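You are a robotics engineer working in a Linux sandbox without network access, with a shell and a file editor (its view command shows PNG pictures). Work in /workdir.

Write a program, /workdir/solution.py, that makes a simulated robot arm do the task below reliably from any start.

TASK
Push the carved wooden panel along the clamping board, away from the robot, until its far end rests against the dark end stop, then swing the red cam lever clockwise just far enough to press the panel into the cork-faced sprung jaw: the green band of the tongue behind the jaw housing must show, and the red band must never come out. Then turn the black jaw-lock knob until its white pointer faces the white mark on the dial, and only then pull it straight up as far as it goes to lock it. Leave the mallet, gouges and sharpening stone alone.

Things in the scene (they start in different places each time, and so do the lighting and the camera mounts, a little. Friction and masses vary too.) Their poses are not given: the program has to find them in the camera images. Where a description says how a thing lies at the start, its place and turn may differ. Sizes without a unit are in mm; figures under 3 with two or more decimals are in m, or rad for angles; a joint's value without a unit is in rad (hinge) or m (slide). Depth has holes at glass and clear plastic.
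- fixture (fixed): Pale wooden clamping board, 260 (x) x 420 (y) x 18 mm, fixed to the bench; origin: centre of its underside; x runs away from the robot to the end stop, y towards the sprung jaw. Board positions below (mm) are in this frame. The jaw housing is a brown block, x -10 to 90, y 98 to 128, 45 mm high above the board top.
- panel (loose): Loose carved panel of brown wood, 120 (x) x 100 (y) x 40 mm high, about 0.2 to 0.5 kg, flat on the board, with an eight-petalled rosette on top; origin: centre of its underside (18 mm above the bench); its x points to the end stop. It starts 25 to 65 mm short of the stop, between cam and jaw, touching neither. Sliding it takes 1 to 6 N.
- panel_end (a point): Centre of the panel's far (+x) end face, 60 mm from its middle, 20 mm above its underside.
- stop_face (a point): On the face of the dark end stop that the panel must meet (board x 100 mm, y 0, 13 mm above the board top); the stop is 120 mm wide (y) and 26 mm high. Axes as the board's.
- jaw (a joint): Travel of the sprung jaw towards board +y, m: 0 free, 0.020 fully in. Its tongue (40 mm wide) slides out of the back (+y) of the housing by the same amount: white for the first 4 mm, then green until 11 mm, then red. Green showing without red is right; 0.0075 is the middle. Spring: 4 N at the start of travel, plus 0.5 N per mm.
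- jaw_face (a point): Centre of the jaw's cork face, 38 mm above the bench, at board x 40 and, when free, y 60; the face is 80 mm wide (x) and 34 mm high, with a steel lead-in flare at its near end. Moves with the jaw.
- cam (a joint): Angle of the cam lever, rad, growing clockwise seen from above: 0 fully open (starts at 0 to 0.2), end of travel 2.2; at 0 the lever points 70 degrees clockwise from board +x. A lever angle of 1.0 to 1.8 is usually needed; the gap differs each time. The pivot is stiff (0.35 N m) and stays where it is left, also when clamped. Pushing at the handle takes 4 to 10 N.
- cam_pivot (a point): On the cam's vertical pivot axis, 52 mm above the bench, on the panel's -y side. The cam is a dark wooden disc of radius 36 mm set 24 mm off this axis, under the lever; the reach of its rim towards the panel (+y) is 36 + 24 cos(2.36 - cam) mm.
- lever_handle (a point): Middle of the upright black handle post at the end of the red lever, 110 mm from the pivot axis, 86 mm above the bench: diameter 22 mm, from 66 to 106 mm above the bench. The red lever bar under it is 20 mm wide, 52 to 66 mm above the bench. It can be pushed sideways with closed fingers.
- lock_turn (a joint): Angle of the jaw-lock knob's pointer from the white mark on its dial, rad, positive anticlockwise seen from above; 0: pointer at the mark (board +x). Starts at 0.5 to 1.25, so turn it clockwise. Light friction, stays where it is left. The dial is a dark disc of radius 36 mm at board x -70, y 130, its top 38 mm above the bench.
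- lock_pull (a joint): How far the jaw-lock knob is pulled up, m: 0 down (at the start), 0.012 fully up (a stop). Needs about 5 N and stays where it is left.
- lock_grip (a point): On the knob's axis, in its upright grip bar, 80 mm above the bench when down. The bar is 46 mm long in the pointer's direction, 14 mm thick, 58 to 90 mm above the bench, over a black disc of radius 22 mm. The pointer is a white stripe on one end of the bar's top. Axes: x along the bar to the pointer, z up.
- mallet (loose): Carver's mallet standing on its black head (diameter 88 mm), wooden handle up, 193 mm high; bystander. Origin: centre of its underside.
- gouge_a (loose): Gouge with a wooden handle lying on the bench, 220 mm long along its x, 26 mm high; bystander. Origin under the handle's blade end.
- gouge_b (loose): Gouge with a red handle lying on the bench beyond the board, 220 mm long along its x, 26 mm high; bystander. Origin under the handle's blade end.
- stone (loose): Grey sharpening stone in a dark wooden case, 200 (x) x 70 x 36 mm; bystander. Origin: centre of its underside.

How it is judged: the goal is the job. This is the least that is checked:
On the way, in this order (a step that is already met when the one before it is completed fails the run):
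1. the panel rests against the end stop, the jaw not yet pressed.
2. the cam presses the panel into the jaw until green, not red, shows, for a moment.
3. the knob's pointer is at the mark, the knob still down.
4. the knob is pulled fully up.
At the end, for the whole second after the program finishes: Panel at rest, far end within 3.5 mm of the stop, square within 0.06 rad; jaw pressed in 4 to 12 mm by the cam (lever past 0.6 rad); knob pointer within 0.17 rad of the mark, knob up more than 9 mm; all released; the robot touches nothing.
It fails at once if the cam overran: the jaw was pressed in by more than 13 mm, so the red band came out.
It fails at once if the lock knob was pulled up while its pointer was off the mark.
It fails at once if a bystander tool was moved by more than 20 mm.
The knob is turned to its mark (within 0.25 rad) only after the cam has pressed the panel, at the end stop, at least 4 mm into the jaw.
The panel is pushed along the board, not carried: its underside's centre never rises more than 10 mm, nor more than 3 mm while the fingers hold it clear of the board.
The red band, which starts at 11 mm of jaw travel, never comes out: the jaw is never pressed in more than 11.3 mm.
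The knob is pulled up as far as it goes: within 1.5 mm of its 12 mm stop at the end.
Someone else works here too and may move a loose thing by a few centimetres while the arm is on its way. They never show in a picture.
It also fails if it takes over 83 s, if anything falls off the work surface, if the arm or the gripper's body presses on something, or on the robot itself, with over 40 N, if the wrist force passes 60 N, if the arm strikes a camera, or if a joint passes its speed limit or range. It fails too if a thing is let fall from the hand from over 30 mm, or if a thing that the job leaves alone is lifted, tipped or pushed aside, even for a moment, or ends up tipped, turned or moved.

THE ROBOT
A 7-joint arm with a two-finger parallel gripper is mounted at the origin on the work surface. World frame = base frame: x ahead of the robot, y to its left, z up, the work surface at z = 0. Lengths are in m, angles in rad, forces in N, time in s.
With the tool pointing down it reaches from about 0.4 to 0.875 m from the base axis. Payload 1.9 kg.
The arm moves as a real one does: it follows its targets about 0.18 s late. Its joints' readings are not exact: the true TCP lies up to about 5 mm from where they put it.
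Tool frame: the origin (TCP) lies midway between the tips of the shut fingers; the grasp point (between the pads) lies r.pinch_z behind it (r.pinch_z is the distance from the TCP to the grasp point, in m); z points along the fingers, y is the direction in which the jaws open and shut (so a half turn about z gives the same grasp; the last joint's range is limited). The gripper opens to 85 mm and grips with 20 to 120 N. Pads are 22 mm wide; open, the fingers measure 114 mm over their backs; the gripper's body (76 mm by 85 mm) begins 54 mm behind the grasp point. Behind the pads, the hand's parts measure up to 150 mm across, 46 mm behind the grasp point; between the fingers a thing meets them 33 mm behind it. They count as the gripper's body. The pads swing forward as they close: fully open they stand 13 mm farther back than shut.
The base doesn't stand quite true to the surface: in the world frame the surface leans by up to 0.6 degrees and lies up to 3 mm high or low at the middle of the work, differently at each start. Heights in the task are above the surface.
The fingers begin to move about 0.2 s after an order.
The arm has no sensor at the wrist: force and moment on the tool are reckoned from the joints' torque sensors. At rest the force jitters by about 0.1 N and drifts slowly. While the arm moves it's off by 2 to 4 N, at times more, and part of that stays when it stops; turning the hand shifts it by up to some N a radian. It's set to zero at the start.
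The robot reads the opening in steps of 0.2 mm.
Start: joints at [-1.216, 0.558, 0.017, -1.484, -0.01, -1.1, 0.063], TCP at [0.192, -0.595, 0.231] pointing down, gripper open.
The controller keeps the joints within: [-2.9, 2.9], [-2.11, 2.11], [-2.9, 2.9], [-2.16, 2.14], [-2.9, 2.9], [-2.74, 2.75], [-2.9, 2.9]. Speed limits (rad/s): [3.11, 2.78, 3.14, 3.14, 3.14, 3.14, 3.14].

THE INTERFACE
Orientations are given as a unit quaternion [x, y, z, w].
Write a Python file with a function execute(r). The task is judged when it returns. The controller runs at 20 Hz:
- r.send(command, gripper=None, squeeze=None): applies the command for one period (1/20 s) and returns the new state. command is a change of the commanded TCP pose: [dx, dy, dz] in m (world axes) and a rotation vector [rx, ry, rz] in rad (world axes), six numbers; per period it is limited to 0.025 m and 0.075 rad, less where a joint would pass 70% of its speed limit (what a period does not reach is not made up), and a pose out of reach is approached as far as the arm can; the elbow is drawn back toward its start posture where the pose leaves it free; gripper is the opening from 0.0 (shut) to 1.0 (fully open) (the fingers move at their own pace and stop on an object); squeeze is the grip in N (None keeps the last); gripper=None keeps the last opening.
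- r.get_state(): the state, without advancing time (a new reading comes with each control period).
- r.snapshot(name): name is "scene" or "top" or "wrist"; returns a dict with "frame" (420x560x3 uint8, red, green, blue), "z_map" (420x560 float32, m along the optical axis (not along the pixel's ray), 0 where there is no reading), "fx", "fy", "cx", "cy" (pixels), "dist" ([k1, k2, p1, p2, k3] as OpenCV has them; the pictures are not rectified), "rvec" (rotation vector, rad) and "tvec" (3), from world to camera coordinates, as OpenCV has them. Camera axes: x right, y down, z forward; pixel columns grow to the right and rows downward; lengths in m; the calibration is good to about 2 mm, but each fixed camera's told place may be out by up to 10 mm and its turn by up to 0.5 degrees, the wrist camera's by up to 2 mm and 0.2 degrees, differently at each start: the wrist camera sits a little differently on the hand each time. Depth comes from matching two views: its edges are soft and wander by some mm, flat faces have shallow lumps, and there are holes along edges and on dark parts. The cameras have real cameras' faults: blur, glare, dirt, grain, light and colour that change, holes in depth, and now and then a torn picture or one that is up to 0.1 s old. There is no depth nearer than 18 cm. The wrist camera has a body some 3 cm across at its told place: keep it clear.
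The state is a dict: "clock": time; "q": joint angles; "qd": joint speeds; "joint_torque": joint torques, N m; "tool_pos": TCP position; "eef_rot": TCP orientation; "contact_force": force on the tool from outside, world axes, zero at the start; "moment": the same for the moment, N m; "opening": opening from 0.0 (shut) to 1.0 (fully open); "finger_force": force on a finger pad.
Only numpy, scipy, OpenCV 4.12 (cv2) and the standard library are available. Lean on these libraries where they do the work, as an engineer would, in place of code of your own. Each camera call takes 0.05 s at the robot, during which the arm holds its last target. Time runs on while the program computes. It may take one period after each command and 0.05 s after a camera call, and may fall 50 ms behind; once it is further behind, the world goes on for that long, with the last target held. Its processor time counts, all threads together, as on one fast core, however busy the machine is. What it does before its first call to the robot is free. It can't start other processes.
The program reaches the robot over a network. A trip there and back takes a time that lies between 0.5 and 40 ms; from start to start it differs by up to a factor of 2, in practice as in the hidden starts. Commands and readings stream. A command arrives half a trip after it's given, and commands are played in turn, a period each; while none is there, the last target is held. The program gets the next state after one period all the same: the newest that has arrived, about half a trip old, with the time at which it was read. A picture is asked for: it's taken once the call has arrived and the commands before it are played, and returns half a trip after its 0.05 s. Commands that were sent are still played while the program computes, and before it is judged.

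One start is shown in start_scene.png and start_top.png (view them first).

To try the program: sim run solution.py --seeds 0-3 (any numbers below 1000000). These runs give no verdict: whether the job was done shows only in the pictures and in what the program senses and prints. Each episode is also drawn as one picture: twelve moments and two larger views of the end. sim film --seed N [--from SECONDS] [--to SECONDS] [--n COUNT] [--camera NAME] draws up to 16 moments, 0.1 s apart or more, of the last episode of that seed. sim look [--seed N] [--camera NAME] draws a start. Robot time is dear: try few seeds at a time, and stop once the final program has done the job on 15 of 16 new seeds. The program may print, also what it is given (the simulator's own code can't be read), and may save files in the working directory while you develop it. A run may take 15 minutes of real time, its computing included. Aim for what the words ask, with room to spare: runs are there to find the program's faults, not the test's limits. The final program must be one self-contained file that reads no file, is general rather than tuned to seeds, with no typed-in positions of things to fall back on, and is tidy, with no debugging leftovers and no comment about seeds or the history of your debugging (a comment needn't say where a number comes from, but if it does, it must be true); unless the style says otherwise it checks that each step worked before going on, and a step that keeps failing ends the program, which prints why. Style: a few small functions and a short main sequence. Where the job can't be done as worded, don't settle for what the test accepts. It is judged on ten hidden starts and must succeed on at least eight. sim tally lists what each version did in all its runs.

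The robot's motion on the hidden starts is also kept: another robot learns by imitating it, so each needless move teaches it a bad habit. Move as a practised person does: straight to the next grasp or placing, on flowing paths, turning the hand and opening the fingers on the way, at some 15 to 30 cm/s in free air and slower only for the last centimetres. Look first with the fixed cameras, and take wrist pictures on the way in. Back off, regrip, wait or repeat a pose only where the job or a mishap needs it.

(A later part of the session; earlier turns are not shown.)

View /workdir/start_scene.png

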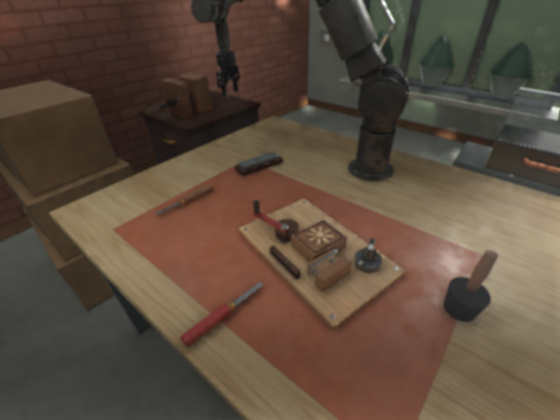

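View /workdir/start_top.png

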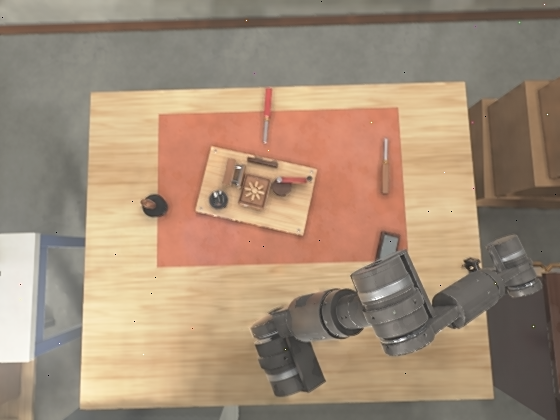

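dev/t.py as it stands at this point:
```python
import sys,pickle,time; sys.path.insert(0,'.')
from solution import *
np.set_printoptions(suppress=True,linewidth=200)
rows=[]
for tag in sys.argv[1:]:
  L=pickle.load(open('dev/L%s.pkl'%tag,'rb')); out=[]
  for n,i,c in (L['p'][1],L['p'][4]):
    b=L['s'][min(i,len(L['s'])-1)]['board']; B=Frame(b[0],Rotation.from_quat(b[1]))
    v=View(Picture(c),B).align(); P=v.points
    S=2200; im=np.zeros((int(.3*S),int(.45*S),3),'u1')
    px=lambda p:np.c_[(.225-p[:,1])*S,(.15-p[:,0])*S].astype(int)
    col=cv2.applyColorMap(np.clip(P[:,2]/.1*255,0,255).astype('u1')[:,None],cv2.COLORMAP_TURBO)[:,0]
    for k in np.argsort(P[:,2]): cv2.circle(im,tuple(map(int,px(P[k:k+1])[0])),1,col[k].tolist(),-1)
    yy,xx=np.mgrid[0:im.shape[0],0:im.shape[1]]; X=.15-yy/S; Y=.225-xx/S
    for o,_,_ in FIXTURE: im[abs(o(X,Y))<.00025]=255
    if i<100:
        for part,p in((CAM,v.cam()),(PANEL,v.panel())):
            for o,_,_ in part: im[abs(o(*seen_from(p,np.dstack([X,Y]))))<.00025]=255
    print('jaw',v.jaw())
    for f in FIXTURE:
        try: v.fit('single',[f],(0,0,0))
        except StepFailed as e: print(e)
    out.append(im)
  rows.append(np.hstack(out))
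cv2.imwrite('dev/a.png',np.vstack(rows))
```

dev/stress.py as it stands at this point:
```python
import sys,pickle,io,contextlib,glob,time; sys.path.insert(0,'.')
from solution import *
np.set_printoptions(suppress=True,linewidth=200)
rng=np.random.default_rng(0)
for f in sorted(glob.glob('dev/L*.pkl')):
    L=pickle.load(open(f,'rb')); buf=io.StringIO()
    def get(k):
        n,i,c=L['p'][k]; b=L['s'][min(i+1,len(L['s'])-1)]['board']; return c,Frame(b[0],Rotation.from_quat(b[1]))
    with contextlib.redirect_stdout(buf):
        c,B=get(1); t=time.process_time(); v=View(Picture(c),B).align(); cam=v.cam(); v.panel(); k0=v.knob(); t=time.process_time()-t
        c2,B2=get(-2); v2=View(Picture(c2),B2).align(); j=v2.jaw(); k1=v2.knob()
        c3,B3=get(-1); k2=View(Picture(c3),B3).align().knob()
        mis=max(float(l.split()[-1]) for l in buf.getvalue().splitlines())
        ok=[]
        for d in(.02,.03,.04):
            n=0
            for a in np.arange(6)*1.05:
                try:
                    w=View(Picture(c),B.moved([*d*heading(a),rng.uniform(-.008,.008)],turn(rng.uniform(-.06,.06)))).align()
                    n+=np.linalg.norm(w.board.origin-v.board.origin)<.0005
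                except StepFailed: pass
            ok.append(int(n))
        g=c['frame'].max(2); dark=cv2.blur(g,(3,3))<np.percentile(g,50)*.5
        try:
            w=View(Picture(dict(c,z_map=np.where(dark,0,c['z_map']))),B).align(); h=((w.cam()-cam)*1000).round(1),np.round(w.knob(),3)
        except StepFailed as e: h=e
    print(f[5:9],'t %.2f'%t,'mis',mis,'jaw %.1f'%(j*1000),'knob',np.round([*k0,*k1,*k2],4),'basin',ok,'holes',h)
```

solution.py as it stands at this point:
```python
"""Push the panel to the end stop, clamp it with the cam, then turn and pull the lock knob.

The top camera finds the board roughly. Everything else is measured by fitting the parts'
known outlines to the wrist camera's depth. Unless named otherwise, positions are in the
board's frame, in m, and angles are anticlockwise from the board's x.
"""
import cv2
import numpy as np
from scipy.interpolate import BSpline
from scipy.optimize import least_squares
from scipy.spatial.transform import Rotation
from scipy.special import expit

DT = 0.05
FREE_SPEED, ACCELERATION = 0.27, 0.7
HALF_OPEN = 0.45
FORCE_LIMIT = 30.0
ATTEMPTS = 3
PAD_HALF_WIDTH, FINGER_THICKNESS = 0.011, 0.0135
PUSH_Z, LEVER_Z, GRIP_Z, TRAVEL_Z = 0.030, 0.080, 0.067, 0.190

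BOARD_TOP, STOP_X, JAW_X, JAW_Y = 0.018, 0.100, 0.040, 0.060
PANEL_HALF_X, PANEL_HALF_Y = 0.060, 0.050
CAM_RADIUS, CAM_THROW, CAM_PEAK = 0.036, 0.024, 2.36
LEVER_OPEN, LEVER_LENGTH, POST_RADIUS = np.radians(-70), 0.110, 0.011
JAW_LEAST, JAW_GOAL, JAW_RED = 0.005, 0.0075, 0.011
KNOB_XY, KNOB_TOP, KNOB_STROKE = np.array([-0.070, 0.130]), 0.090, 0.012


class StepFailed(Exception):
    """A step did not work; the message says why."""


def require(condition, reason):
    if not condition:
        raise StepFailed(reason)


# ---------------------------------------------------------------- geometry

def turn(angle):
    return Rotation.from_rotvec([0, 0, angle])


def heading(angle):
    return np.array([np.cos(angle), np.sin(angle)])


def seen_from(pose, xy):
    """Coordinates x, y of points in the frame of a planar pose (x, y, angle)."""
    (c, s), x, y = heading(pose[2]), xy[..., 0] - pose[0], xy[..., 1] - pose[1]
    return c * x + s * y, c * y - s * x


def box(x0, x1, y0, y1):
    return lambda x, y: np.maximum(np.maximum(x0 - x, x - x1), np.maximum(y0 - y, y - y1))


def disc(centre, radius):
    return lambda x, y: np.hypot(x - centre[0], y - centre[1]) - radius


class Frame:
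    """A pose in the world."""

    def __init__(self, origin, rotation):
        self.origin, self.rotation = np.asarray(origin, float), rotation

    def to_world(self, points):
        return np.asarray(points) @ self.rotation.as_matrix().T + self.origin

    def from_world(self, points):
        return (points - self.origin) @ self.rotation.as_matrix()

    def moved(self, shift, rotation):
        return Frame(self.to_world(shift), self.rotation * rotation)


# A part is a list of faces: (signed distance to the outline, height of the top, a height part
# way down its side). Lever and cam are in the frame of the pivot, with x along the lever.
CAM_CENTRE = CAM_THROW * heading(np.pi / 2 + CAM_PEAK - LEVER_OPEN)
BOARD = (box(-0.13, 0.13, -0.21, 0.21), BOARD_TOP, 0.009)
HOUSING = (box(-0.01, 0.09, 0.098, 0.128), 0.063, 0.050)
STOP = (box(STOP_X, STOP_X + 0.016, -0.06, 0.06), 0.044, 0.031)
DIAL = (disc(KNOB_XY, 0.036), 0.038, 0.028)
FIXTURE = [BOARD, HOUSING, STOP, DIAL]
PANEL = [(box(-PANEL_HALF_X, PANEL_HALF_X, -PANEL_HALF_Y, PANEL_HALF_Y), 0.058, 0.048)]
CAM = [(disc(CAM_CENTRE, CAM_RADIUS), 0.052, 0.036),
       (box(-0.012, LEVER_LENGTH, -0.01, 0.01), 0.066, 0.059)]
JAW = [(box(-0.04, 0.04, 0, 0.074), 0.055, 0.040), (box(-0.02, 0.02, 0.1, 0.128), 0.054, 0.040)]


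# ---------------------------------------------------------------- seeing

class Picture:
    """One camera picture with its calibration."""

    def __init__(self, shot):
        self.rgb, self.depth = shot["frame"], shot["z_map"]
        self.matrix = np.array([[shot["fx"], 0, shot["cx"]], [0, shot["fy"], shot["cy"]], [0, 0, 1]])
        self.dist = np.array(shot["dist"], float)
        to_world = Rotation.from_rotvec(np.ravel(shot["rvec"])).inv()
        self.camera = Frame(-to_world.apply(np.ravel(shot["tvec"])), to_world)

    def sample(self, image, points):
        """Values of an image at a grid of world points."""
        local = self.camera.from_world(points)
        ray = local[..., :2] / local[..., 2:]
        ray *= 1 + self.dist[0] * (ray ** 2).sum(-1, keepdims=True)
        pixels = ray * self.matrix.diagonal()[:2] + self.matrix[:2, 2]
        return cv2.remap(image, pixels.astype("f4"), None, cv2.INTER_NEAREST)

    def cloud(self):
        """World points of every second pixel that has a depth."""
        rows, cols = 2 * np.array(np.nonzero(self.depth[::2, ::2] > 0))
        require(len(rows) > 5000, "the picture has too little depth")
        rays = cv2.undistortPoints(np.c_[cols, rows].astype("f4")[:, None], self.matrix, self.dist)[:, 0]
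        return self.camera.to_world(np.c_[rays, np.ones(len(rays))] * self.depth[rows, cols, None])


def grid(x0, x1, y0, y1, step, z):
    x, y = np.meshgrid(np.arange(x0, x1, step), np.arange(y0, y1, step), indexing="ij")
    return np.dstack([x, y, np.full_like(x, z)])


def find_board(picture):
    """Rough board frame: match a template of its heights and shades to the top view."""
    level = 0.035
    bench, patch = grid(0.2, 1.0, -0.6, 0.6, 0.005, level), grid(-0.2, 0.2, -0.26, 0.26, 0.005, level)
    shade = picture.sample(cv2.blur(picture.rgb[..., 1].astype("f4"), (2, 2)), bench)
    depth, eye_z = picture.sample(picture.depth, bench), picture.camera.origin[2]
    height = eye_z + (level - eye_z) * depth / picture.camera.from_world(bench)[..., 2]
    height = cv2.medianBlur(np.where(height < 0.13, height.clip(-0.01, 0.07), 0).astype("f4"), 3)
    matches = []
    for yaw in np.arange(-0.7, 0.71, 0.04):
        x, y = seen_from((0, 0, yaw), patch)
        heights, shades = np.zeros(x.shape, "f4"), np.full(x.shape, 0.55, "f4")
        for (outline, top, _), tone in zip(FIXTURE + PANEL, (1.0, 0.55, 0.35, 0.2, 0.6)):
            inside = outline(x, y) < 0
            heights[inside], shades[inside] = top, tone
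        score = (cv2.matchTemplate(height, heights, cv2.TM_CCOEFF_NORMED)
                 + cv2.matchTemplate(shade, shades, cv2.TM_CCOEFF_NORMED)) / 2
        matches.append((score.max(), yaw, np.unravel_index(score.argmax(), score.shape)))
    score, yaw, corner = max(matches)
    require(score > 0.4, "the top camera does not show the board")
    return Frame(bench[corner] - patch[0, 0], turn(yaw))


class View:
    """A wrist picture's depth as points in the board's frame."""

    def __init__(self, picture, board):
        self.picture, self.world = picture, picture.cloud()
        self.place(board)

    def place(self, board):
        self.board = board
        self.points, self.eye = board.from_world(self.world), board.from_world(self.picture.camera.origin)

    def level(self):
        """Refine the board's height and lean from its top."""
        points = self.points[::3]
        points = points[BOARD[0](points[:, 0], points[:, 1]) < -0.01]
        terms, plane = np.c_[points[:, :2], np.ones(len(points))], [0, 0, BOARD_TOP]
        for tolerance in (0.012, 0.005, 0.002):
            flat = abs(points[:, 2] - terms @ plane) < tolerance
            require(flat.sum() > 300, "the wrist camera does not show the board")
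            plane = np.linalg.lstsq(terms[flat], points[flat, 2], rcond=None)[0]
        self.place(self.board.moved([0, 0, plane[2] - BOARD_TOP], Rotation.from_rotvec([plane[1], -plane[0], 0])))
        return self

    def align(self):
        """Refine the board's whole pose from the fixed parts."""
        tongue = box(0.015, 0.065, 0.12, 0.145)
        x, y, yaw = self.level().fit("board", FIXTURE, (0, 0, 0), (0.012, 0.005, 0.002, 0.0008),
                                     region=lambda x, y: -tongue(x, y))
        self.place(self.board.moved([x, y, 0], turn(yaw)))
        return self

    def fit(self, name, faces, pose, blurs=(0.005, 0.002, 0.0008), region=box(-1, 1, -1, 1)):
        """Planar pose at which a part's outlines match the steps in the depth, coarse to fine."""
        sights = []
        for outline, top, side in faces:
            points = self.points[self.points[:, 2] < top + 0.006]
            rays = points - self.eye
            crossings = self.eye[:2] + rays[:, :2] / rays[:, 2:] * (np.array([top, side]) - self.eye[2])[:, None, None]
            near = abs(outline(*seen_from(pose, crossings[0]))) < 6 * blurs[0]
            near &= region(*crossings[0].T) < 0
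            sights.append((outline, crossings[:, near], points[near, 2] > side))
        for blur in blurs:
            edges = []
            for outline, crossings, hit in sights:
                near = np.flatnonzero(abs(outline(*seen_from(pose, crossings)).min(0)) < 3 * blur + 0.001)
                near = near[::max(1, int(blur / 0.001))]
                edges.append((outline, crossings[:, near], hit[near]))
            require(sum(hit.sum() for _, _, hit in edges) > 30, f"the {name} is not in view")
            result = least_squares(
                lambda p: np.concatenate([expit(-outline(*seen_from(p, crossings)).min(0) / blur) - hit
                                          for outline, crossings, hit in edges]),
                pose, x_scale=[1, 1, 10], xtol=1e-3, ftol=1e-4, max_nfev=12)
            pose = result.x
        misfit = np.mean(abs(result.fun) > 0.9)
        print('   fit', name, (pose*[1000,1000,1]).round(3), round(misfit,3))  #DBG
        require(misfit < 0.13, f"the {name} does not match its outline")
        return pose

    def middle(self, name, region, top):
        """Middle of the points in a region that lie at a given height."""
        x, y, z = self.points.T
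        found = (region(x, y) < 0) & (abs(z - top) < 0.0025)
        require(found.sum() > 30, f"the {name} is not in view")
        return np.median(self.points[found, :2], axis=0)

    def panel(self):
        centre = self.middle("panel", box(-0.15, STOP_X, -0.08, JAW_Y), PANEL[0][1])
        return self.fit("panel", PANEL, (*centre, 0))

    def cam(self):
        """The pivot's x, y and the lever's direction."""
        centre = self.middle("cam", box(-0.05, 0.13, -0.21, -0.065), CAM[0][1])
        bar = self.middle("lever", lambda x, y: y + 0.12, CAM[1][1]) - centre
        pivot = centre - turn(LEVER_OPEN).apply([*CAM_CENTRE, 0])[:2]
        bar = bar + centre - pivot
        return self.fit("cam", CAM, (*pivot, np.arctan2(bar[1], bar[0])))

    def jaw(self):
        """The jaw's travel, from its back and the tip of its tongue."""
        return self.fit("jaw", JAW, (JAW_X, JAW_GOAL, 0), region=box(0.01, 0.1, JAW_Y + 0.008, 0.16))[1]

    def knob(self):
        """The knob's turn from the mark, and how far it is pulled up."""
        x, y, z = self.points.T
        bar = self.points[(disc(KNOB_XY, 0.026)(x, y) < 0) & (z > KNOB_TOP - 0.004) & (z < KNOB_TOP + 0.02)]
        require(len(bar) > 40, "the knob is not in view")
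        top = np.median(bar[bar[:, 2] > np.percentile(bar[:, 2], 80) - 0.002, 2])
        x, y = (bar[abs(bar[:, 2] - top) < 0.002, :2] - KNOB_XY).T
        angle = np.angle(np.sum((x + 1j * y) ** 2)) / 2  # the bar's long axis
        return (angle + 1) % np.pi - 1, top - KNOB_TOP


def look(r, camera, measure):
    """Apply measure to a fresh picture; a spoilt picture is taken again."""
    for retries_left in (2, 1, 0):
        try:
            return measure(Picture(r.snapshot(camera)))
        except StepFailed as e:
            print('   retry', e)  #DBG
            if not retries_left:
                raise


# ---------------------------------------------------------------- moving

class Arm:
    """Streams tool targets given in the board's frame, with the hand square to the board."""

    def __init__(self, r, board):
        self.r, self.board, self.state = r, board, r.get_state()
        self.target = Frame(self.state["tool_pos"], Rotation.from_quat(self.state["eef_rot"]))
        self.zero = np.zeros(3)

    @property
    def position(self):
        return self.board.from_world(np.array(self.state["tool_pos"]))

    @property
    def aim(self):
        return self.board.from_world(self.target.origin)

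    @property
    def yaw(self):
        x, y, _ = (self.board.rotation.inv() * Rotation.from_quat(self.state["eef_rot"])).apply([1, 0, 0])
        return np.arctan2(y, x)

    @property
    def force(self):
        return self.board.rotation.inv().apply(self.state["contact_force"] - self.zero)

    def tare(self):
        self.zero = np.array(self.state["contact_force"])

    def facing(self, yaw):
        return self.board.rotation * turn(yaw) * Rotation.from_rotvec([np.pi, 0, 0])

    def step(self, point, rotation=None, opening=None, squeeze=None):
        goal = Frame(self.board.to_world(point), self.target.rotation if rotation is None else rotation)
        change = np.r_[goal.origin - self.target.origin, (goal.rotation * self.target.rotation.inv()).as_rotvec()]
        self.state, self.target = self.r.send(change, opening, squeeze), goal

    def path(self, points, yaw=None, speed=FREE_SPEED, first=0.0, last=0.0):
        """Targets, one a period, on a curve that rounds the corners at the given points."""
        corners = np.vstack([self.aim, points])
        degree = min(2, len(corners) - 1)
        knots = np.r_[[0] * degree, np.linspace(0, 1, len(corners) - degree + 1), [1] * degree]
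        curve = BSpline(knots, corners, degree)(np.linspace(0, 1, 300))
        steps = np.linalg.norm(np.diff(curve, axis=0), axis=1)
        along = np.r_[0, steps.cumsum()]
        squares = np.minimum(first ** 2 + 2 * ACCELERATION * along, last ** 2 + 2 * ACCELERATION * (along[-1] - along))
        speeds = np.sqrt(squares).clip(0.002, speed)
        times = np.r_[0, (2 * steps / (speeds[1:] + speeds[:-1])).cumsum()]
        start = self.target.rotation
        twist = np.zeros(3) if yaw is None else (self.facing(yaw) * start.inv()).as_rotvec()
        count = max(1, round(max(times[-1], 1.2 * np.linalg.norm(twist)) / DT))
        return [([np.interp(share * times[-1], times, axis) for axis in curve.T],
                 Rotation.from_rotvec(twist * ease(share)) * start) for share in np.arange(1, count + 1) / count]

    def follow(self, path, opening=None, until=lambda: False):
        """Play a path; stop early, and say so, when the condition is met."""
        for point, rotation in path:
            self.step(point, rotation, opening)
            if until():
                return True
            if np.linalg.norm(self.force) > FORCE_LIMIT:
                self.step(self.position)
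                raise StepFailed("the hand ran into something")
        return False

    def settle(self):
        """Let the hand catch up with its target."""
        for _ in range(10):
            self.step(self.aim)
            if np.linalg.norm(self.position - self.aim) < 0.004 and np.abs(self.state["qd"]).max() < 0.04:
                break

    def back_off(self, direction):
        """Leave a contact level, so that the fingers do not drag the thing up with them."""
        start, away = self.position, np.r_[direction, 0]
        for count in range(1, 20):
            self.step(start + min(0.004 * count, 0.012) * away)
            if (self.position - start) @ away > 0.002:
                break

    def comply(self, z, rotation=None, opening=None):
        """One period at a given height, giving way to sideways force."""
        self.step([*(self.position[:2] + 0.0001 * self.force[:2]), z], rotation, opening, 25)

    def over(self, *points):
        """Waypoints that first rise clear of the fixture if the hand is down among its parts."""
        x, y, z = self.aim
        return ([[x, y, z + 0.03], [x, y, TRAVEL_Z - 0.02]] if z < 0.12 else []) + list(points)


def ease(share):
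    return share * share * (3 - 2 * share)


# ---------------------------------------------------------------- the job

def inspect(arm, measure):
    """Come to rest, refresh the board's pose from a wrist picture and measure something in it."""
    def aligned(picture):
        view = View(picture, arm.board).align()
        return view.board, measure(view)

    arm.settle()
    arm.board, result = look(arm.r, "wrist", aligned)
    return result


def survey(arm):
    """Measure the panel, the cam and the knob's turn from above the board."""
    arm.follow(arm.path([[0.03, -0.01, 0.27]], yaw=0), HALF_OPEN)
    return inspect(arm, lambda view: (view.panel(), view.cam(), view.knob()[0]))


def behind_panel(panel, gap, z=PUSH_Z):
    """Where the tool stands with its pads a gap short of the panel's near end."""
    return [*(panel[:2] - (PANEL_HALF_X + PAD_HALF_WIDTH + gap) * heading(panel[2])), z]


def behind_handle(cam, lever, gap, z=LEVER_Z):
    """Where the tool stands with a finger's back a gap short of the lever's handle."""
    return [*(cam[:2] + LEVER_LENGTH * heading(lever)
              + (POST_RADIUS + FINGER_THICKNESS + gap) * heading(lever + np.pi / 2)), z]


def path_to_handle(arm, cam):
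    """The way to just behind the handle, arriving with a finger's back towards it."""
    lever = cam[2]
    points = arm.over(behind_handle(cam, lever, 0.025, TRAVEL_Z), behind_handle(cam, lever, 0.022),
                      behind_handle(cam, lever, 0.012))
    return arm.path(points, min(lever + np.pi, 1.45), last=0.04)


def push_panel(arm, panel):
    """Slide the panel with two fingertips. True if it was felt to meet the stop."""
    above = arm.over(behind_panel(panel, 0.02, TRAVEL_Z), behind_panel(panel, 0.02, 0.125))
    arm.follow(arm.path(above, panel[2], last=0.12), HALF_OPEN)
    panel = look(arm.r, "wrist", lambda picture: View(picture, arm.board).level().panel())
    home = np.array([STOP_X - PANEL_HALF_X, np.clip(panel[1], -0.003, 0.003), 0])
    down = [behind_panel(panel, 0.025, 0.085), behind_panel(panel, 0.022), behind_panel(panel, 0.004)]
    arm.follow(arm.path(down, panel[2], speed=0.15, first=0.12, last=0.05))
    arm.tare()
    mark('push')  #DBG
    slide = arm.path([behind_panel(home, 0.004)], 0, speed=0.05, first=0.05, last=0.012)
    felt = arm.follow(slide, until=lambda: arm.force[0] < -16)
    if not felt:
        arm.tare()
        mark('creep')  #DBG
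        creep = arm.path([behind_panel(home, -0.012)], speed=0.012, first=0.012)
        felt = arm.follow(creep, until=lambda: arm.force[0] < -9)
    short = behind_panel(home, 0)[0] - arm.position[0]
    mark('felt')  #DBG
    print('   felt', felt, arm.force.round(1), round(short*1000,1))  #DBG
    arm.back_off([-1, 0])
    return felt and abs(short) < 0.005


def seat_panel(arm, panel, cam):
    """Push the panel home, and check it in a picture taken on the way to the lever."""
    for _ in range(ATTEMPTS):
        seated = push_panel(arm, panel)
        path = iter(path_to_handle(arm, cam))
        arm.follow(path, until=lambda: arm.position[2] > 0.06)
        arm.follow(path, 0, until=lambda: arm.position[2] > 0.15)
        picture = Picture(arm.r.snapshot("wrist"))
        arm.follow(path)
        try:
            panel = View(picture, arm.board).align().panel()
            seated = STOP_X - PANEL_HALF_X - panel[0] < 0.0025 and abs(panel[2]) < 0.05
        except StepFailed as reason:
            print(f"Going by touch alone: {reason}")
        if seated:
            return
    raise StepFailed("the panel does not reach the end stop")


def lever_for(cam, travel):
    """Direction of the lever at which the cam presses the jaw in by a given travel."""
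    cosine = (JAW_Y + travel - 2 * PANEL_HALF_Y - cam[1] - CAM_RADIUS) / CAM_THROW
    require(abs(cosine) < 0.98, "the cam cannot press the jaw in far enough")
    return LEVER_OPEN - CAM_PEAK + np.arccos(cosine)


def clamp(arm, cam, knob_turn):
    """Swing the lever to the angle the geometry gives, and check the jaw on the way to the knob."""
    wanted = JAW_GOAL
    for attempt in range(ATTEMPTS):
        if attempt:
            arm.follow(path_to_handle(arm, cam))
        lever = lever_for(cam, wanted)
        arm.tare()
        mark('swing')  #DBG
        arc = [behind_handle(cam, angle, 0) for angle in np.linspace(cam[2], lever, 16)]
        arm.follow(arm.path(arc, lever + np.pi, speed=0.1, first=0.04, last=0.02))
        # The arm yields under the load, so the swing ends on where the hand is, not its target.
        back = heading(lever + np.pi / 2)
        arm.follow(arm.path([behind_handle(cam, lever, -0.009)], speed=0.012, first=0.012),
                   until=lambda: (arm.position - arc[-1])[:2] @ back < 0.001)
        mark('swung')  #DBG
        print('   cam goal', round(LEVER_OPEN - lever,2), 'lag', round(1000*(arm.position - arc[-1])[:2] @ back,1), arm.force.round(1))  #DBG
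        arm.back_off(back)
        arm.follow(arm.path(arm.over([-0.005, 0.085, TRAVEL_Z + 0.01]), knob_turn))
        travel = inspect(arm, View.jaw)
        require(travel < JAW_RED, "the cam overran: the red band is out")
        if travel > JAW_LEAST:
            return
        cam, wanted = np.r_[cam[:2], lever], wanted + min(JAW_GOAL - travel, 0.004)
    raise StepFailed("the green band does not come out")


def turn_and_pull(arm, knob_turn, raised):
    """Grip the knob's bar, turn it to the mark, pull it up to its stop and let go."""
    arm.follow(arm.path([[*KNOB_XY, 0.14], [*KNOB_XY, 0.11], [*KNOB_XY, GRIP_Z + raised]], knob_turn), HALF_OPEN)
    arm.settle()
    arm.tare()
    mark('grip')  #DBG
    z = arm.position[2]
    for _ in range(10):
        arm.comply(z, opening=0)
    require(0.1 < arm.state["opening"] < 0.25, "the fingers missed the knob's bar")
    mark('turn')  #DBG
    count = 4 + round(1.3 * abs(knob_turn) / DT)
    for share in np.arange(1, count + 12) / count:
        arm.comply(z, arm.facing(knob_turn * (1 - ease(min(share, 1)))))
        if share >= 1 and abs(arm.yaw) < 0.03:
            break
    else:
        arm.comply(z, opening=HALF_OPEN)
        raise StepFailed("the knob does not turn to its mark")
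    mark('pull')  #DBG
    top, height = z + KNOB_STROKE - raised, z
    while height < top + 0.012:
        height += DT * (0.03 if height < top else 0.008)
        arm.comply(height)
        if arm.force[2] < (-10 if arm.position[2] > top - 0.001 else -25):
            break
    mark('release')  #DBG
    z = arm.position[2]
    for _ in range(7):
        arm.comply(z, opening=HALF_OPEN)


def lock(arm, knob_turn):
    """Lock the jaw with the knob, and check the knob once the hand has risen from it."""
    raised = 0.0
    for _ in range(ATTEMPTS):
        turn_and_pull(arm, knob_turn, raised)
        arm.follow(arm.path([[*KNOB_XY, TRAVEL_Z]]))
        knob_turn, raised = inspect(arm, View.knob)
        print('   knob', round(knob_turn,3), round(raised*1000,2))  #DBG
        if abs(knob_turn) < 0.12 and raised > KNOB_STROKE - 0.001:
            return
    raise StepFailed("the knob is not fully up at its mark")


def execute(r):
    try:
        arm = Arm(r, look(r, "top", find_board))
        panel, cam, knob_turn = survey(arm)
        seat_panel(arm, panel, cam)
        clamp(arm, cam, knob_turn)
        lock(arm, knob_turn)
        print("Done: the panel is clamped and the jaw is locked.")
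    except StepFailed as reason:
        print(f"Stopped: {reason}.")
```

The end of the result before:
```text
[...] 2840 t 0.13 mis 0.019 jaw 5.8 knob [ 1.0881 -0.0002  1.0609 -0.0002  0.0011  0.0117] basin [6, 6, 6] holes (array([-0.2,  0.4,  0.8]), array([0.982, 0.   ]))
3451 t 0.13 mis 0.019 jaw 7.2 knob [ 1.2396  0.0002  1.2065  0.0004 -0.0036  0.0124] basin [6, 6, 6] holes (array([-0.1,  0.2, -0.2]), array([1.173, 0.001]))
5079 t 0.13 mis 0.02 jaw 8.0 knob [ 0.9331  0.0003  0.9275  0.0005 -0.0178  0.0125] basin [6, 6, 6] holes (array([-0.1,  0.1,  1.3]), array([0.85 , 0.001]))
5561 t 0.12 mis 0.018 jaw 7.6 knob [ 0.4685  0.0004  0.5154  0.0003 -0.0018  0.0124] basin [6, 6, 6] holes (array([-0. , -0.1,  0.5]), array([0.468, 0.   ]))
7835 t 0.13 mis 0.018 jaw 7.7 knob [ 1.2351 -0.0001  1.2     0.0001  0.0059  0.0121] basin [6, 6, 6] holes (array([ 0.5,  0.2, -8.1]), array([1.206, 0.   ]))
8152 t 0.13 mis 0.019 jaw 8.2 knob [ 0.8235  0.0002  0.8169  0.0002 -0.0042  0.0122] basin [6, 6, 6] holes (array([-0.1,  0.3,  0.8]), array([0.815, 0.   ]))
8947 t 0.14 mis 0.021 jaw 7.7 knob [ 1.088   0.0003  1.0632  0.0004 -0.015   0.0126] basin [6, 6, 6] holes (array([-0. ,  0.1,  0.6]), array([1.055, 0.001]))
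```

```bash
cd /workdir; python3 - <<'E'
s=open('solution.py').read()
s=s.replace("misfit < 0.13","misfit < 0.08")
a=s.index("def turn_and_pull"); b=s.index("def execute")
s=s[:a]+'''def grip_knob(arm, knob_turn, raised):
    """Come down astride the knob's bar and close on it. True if the bar is between the pads."""
    arm.follow(arm.path([[*KNOB_XY, 0.14], [*KNOB_XY, 0.11], [*KNOB_XY, GRIP_Z + raised]], knob_turn), HALF_OPEN)
    arm.settle()
    arm.tare()
    mark('grip')  #DBG
    arm.set_fingers(0, 0.45)
    return 0.1 < arm.state["opening"] < 0.25


def turn_knob(arm, knob_turn):
    """Turn the held knob to the mark without raising it. True if it got there."""
    z, count = arm.aim[2], 4 + round(1.2 * abs(knob_turn) / DT)
    for share in np.arange(1, count + 12) / count:
        arm.comply(z, arm.facing(knob_turn * (1 - ease(min(share, 1)))))
        if share >= 1 and abs(arm.yaw) < 0.03:
            return True
    return False


def pull_knob(arm, stroke):
    """Pull the held knob up, slowly at the end, until its stop is felt."""
    z = arm.aim[2]
    top = z + stroke
    while z < top + 0.012:
        z += DT * (0.03 if z < top else 0.008)
        arm.comply(z)
        if arm.force[2] < (-10 if arm.position[2] > top - 0.001 else -25):
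            break


def lock(arm, knob_turn):
    """Lock the jaw with the knob, and check the knob once the hand has risen from it."""
    raised = 0.0
    for _ in range(ATTEMPTS):
        if grip_knob(arm, knob_turn, raised) and turn_knob(arm, knob_turn):
            pull_knob(arm, KNOB_STROKE - raised)
        arm.set_fingers(HALF_OPEN, 0.35)
        arm.follow(arm.path([[*KNOB_XY, TRAVEL_Z]]))
        knob_turn, raised = inspect(arm, View.knob)
        print('   knob', round(knob_turn,3), round(raised*1000,2))  #DBG
        if abs(knob_turn) < 0.12 and raised > KNOB_STROKE - 0.001:
            return
    raise StepFailed("the knob is not fully up at its mark")


'''+s[b:]
s=s.replace('''rotation, opening, 25)

''','''rotation, opening, GRIP_FORCE)

    def set_fingers(self, opening, seconds):
        z = self.position[2]
        for _ in range(round(seconds / DT)):
            self.comply(z, opening=opening)

''').replace("FORCE_LIMIT = 30.0","GRIP_FORCE, FORCE_LIMIT = 25.0, 30.0")
open('solution.py','w').write(s)
f=s.replace("home = np.array([STOP_X - PANEL_HALF_X,","home = np.array([STOP_X - PANEL_HALF_X - (F.pop() if F else 0),").replace("wanted = JAW_GOAL\n","wanted = 0.003\n").replace("    top = z + stroke\n","    top = z + stroke - (G.pop() if G else 0)\n")+"\nF=[0.024];G=[0.018]\n"
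open('dev/f.py','w').write(f+open('dev/wrap.txt').read())
E
sim run dev/f.py --seeds 9-10 | tee dev/o.txt
```

```text
seed 9: ran (5.1 s)
  peaks (forces smoothed over 0.04 s; joint_speed as a share of its limit): {'wrist_N': 0.89, 'joint_speed': 0.14}
  printed:
       fit board [-2.225  0.895  0.006] 0.007
       fit panel [-39.141 -19.087  -0.211] 0.202
       retry the panel does not match its outline
       fit board [-2.289  0.748  0.004] 0.007
       fit panel [-39.332 -18.901  -0.203] 0.191
       retry the panel does not match its outline
       fit board [-2.218  0.882  0.004] 0.007
       fit panel [-39.25  -19.13   -0.206] 0.185
       retry the panel does not match its outline
    Stopped: the panel does not match its outline.
       log 6539
seed 10: ran (4.88 s, 0.07 s of it while the program computed)
  peaks (forces smoothed over 0.04 s; joint_speed as a share of its limit): {'wrist_N': 0.82, 'joint_speed': 0.14}
  printed:
       fit board [ 9.014  4.271 -0.015] 0.015
       fit panel [-32.52    7.435   0.347] 0.194
       retry the panel does not match its outline
       fit board [ 9.156  4.212 -0.014] 0.014
       fit panel [-32.54    7.251   0.341] 0.182
       retry the panel does not match its outline
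       fit board [ 9.08   4.159 -0.015] 0.015
       fit panel [-32.084   6.835   0.355] 0.194
       retry the panel does not match its outline
    Stopped: the panel does not match its outline.
       log 9392
seed 9 drawn, picture: /workdir/pics/film_24_9.png
seed 10 drawn, picture: /workdir/pics/film_24_10.png
2 run
```

```bash
cd /workdir; cat > dev/t.py <<'E'
import sys,pickle; sys.path.insert(0,'.')
from solution import *
rows=[]
for tag in sys.argv[1:]:
    L=pickle.load(open('dev/L%s.pkl'%tag,'rb')); c=L['p'][1][2]; t=L['p'][0][2]; p=Picture(t); B=find_board(p)
    o=p.sample(p.rgb,B.to_world(grid(-.15,.15,-.2,.2,.3/420,.058)))[::-1,::-1,::-1][:420,:560]
    rows.append(np.hstack([o,c['frame'][...,::-1],cv2.applyColorMap(np.clip((c['z_map']-.3)/.2*255,0,255).astype('u1'),cv2.COLORMAP_TURBO)]))
cv2.imwrite('dev/a.png',np.vstack(rows))
E
python3 dev/t.py 6539 9392; sim film --seed 9 --camera top --n 12
```

View /workdir/dev/a.png

```text
picture: /workdir/pics/part_0_9.png
```

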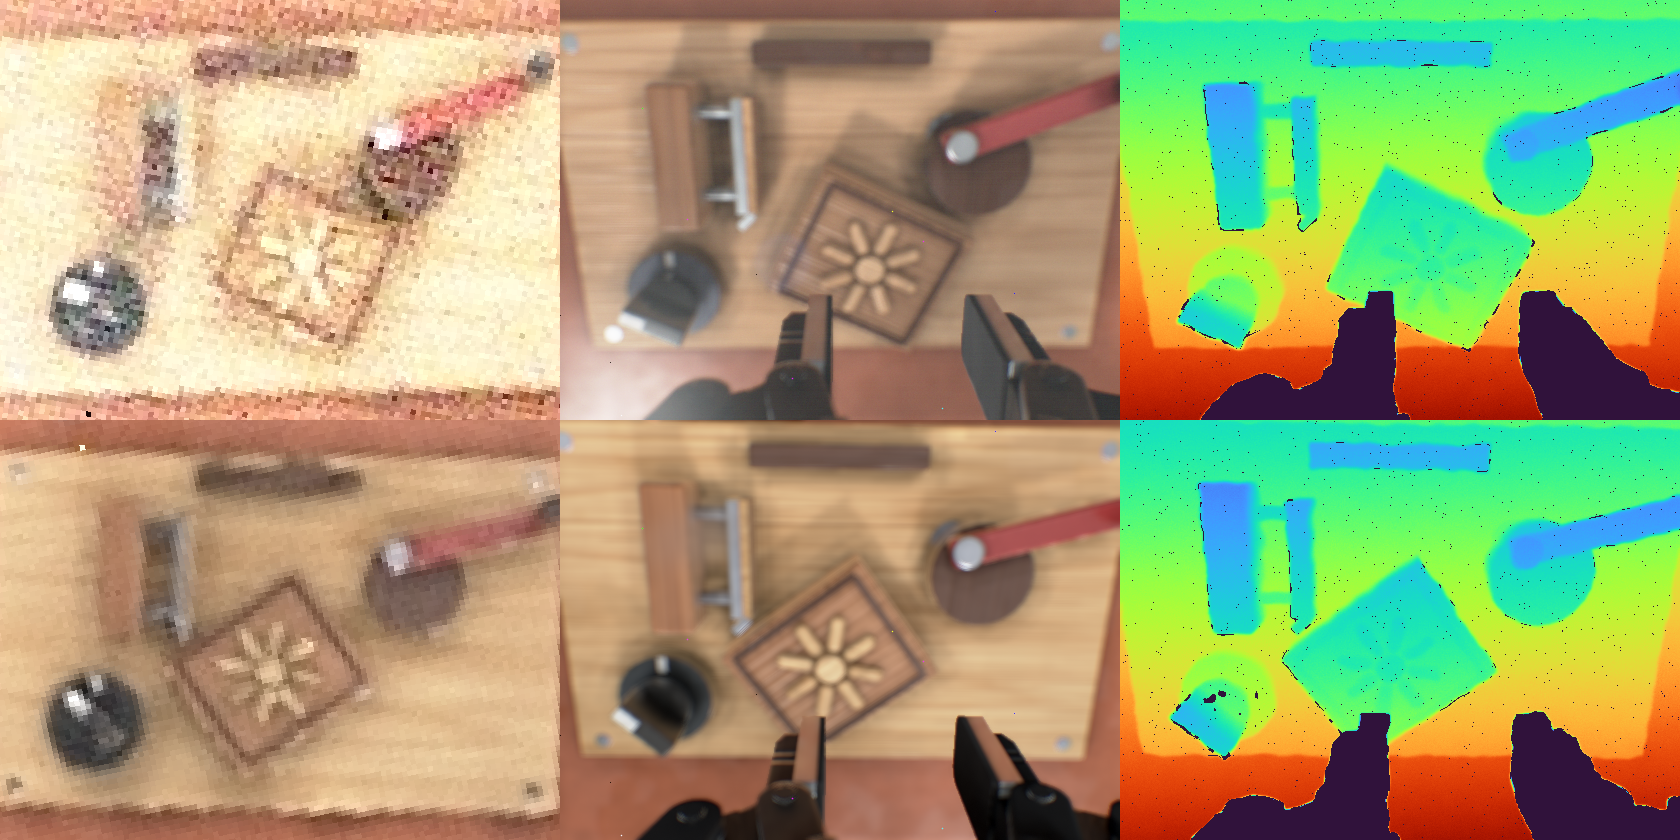

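```bash
cd /workdir; time sim look --seed 11 --camera top; for s in $(seq 12 58); do sim look --seed $s --camera top; done | tail -3; ls pics | head -80; python3 -c "
import cv2,glob;print([(f,cv2.imread(f).shape) for f in glob.glob('pics/look*')][:2])"
```

```text
picture: /workdir/pics/look_1.png
picture: /workdir/pics/look_46.png
picture: /workdir/pics/look_47.png
picture: /workdir/pics/look_48.png
film_12_0.png
film_12_1.png
film_12_2.png
film_12_3.png
film_13_0.png
film_16_0.png
film_16_1.png
film_16_2.png
film_22_3.png
film_22_4.png
film_22_5.png
film_22_6.png
film_22_7.png
film_22_8.png
film_24_10.png
film_24_9.png
look_1.png
look_10.png
look_11.png
look_12.png
look_13.png
look_14.png
look_15.png
look_16.png
look_17.png
look_18.png
look_19.png
look_2.png
look_20.png
look_21.png
look_22.png
look_23.png
look_24.png
look_25.png
look_26.png
look_27.png
look_28.png
look_29.png
look_3.png
look_30.png
look_31.png
look_32.png
look_33.png
look_34.png
look_35.png
look_36.png
look_37.png
look_38.png
look_39.png
look_4.png
look_40.png
look_41.png
look_42.png
look_43.png
look_44.png
look_45.png
look_46.png
look_47.png
look_48.png
look_5.png
look_6.png
look_7.png
look_8.png
look_9.png
part_0_9.png
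[('pics/look_22.png', (420, 560, 3)), ('pics/look_47.png', (420, 560, 3))]

real	0m2.467s
user	0m0.034s
sys	0m0.012s
```

```bash
cd /workdir; python3 -c "
import cv2,numpy as np
T=[]
for k in range(1,49):
    im=cv2.resize(cv2.imread('pics/look_%d.png'%k)[125:260,170:370],None,fx=1.4,fy=1.4,interpolation=cv2.INTER_CUBIC); cv2.putText(im,str(k+10),(2,16),0,.6,(255,255,255),2); T.append(im)
cv2.imwrite('dev/a.png',np.vstack([np.hstack(T[k:k+6]) for k in range(0,48,6)]))"
```

View /workdir/dev/a.png

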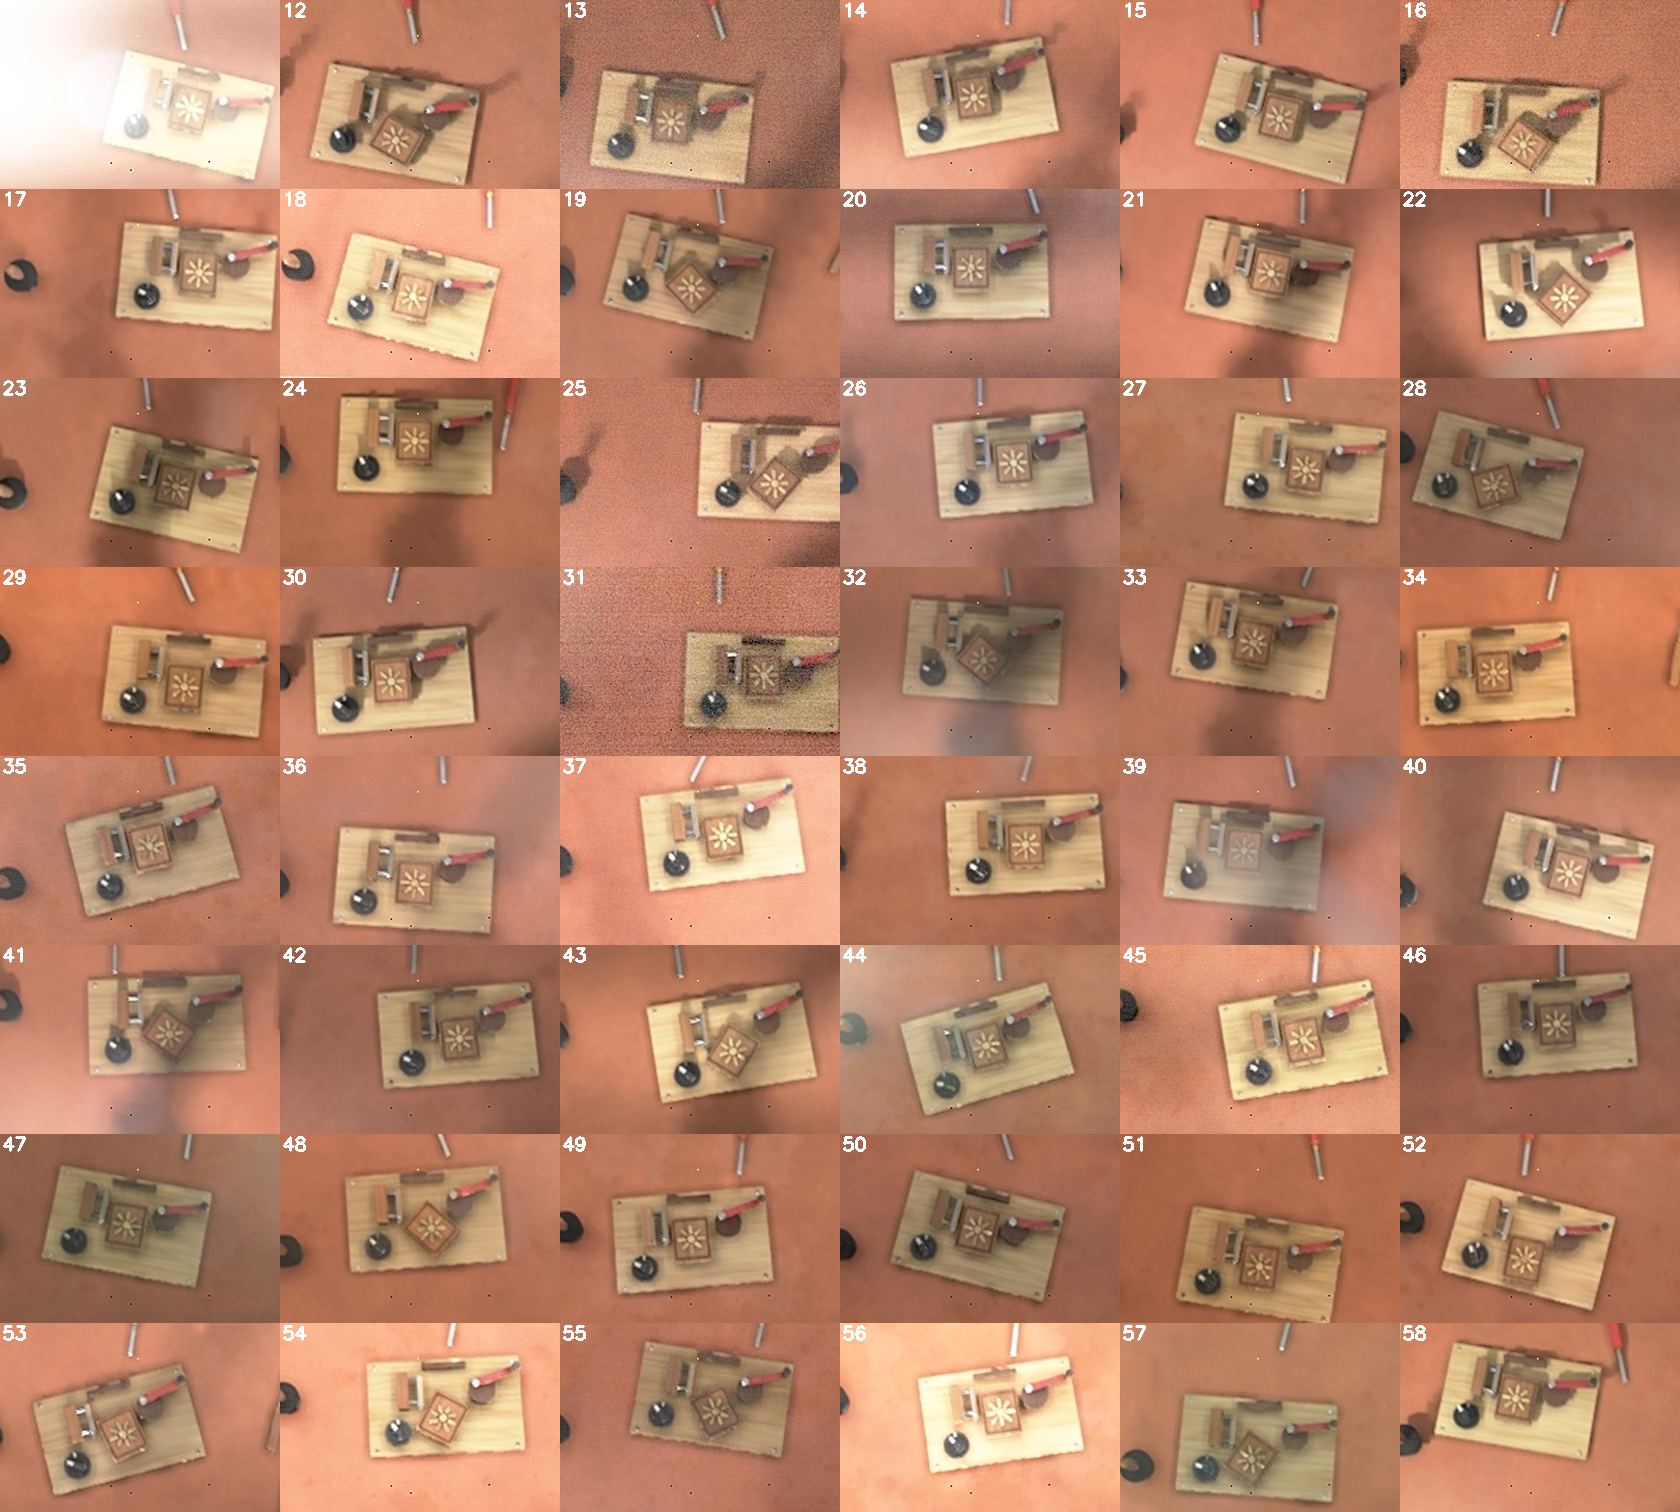

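```bash
cd /workdir; python3 - <<'E'
s=open('solution.py').read()
a=s.index("    def panel(self):"); b=s.index("    def cam(self):")
s=s[:a]+'''    def panel(self):
        """The panel's x, y and turn: a search over a map of its height, then a fit."""
        step, (outline, top, _) = 0.004, PANEL[0]
        cells, patch = grid(-0.22, 0.16, -0.2, 0.16, step, 0), grid(-0.088, 0.089, -0.088, 0.089, step, 0)
        x, y, z = self.points.T
        votes = 1.0 * (abs(z - top - 0.001) < 0.003) - (z < top - 0.012)
        bins = [np.r_[axis, axis[-1] + step] - step / 2 for axis in (cells[:, 0, 0], cells[0, :, 1])]
        seen = np.sign(np.histogram2d(x, y, bins, weights=votes)[0]).astype("f4")
        matches = []
        for yaw in np.arange(-np.pi / 2, np.pi / 2, 0.1):
            distance = outline(*seen_from((0, 0, yaw), patch))
            score = cv2.matchTemplate(seen, (1.0 * (distance < 0) - 0.5 * (abs(distance - 0.005) < 0.005)).astype("f4"), cv2.TM_CCORR)
            matches.append((score.max(), yaw, np.unravel_index(score.argmax(), score.shape)))
        _, yaw, corner = max(matches)
        return self.fit("panel", PANEL, (*(cells[corner] - patch[0, 0])[:2], yaw), (0.002, 0.0008))

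'''+s[b:]
open('solution.py','w').write(s)
open('dev/f.py','w').write(s.replace("        seat_panel(arm, panel, cam)\n","        return\n")+open('dev/wrap.txt').read())
E
cat > dev/t.py <<'E'
import sys,pickle,glob,time; sys.path.insert(0,'.')
from solution import *
for f in sorted(glob.glob('dev/L*.pkl')):
    L=pickle.load(open(f,'rb')); print(f)
    for n,i,c in L['p'][1:4]:
        b=L['s'][min(i+1,len(L['s'])-1)]['board']; v=View(Picture(c),Frame(b[0],Rotation.from_quat(b[1])))
        v.level() if i<len(L['s']) else v.align()
        t=time.time(); v.panel()
print(time.time()-t)
E
python3 dev/t.py | grep -v board; sim run dev/f.py --seeds 11,12,16,19,22,25,28,32,41,43,48,52,54,55,57 | grep -v -e peaks -e printed -e drawn
```

```text
dev/L2262.pkl
   fit panel [-1.8389e+01  1.1400e+00 -1.7000e-02] 0.001
   fit panel [-1.8617e+01 -2.5300e-01 -1.1000e-02] 0.0
   fit panel [ 3.99e+01 -6.00e-02  7.00e-03] 0.0
dev/L2752.pkl
   fit panel [-11.9     2.138  -0.02 ] 0.006
   fit panel [-12.296   0.499  -0.025] 0.0
   fit panel [4.0857e+01 2.0200e-01 1.0000e-02] 0.001
dev/L2840.pkl
   fit panel [-2.77   0.415  0.005] 0.004
   fit panel [-2.953 -1.165  0.006] 0.0
   fit panel [ 4.0081e+01 -1.2860e+00  1.2000e-02] 0.0
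dev/L3451.pkl
   fit panel [ 1.429 -0.662  0.022] 0.0
   fit panel [ 1.279 -1.951  0.025] 0.0
   fit panel [ 4.0519e+01 -5.9190e+00  1.0000e-02] 0.0
dev/L5079.pkl
   fit panel [ 3.132e+00 -6.590e-01  2.000e-03] 0.001
   fit panel [ 3.142e+00 -2.434e+00 -1.000e-03] 0.0
   fit panel [ 4.0029e+01 -2.3720e+00  6.0000e-03] 0.0
dev/L5561.pkl
   fit panel [-3.508  3.025 -0.032] 0.001
   fit panel [-3.412  1.286 -0.035] 0.0
   fit panel [ 4.0533e+01 -3.8800e+00  5.0000e-03] 0.02
dev/L6539.pkl
   fit panel [-38.326 -19.452   1.113] 0.003
   fit panel [-38.214 -19.569   1.12 ] 0.0
   fit panel [-38.437 -19.678   1.116] 0.002
dev/L7835.pkl
   fit panel [-2.031e+01  3.091e+00 -1.300e-02] 0.008
   fit panel [-2.0489e+01  1.8030e+00 -1.3000e-02] 0.0
   fit panel [4.0492e+01 3.0870e+00 6.0000e-03] 0.0
dev/L8152.pkl
   fit panel [ 5.449  0.865 -0.017] 0.001
   fit panel [ 5.423 -0.241 -0.011] 0.0
   fit panel [4.0273e+01 2.3570e+00 1.4000e-02] 0.0
dev/L8947.pkl
   fit panel [ 7.591e+00  1.102e+00 -2.000e-03] 0.003
   fit panel [ 7.665e+00 -1.110e-01 -5.000e-03] 0.0
   fit panel [ 4.0003e+01 -5.1770e+00  4.0000e-03] 0.0
dev/L9392.pkl
   fit panel [-33.253   5.122  -0.93 ] 0.003
   fit panel [-33.236   5.025  -0.933] 0.002
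   fit panel [-33.273   4.924  -0.93 ] 0.004
0.017673969268798828
seed 11: ran (4.66 s, 0.07 s of it while the program computed)
       fit board [19.412  7.005 -0.001] 0.017
       fit panel [9.885 1.28  0.005] 0.001
       fit cam [ 49.845 -78.356  -1.347] 0.009
       log 4576
seed 12: ran (5.22 s, 0.07 s of it while the program computed)
       fit board [ 6.116 -0.415 -0.   ] 0.002
       fit panel [-45.27   -9.556   1.234] 0.002
       fit cam [ 50.238 -84.072  -1.244] 0.016
       log 9456
seed 16: ran (5.2 s, 0.07 s of it while the program computed)
       fit board [ 8.884 19.081  0.012] 0.007
       fit panel [-34.704 -13.361   1.017] 0.001
       fit cam [ 50.156 -85.952  -1.251] 0.006
       log 1411
seed 19: ran (5.28 s, 0.05 s of it while the program computed)
       fit board [ 1.573 -7.386 -0.027] 0.016
       fit panel [-35.593 -16.539   1.005] 0.004
       fit cam [ 50.589 -79.534  -1.297] 0.009
       log 5436
seed 22: ran (4.99 s, 0.06 s of it while the program computed)
       fit board [12.027 10.613  0.022] 0.021
       fit panel [-40.625  -5.308  -0.838] 0.008
       fit cam [ 49.831 -78.194  -1.322] 0.005
       log 5214
seed 25: ran (4.45 s, 0.06 s of it while the program computed)
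       fit board [20.938  3.63  -0.017] 0.01
       fit panel [-37.932   6.653  -0.681] 0.002
       fit cam [ 50.157 -84.161  -1.291] 0.005
       log 4237
seed 28: ran (5.53 s, 0.05 s of it while the program computed)
       fit board [15.789  0.143  0.001] 0.023
       fit panel [-37.996  -1.832  -1.04 ] 0.003
       fit cam [ 49.888 -82.857  -1.382] 0.01
       log 3469
seed 32: ran (5.16 s, 0.06 s of it while the program computed)
       fit board [ 10.588 -10.109  -0.005] 0.003
       fit panel [-29.505  -2.419   0.946] 0.001
       fit cam [ 50.223 -79.148  -1.342] 0.011
       log 9563
seed 41: ran (5.01 s, 0.07 s of it while the program computed)
       fit board [19.179 -6.914  0.011] 0.008
       fit panel [-33.999  -6.075   0.924] 0.001
       fit cam [ 50.037 -79.839  -1.398] 0.004
       log 3597
seed 43: ran (4.89 s, 0.06 s of it while the program computed)
       fit board [14.272 -0.302 -0.004] 0.046
       fit panel [-31.547   2.722  -0.736] 0.005
       fit cam [ 50.455 -83.657  -1.277] 0.009
       log 8859
seed 48: ran (5.14 s, 0.06 s of it while the program computed)
       fit board [ 5.378 19.248 -0.001] 0.004
       fit panel [-33.886 -14.229   0.777] 0.003
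       fit cam [ 50.449 -79.354  -1.318] 0.004
       log 6345
seed 52: ran (5.11 s, 0.06 s of it while the program computed)
       fit board [-1.553 17.946 -0.013] 0.004
       fit panel [-48.372  -1.749   0.058] 0.001
       fit cam [ 50.315 -78.886  -1.242] 0.009
       log 7920
seed 54: ran (4.93 s, 0.05 s of it while the program computed)
       fit board [ 5.648 13.803  0.015] 0.004
       fit panel [-38.218   9.586  -0.527] 0.002
       fit cam [ 50.045 -82.98   -1.246] 0.007
       log 4517
seed 55: ran (5.1 s, 0.05 s of it while the program computed)
       fit board [22.838  2.467 -0.012] 0.017
       fit panel [-40.807 -14.039   0.604] 0.007
       fit cam [ 50.032 -79.507  -1.231] 0.008
       log 4776
seed 57: ran (5.09 s, 0.07 s of it while the program computed)
       fit board [2.904 4.682 0.007] 0.006
       fit panel [-36.136  10.763  -0.533] 0.002
       fit cam [ 50.037 -84.83   -1.407] 0.008
       log 4714
15 run
```

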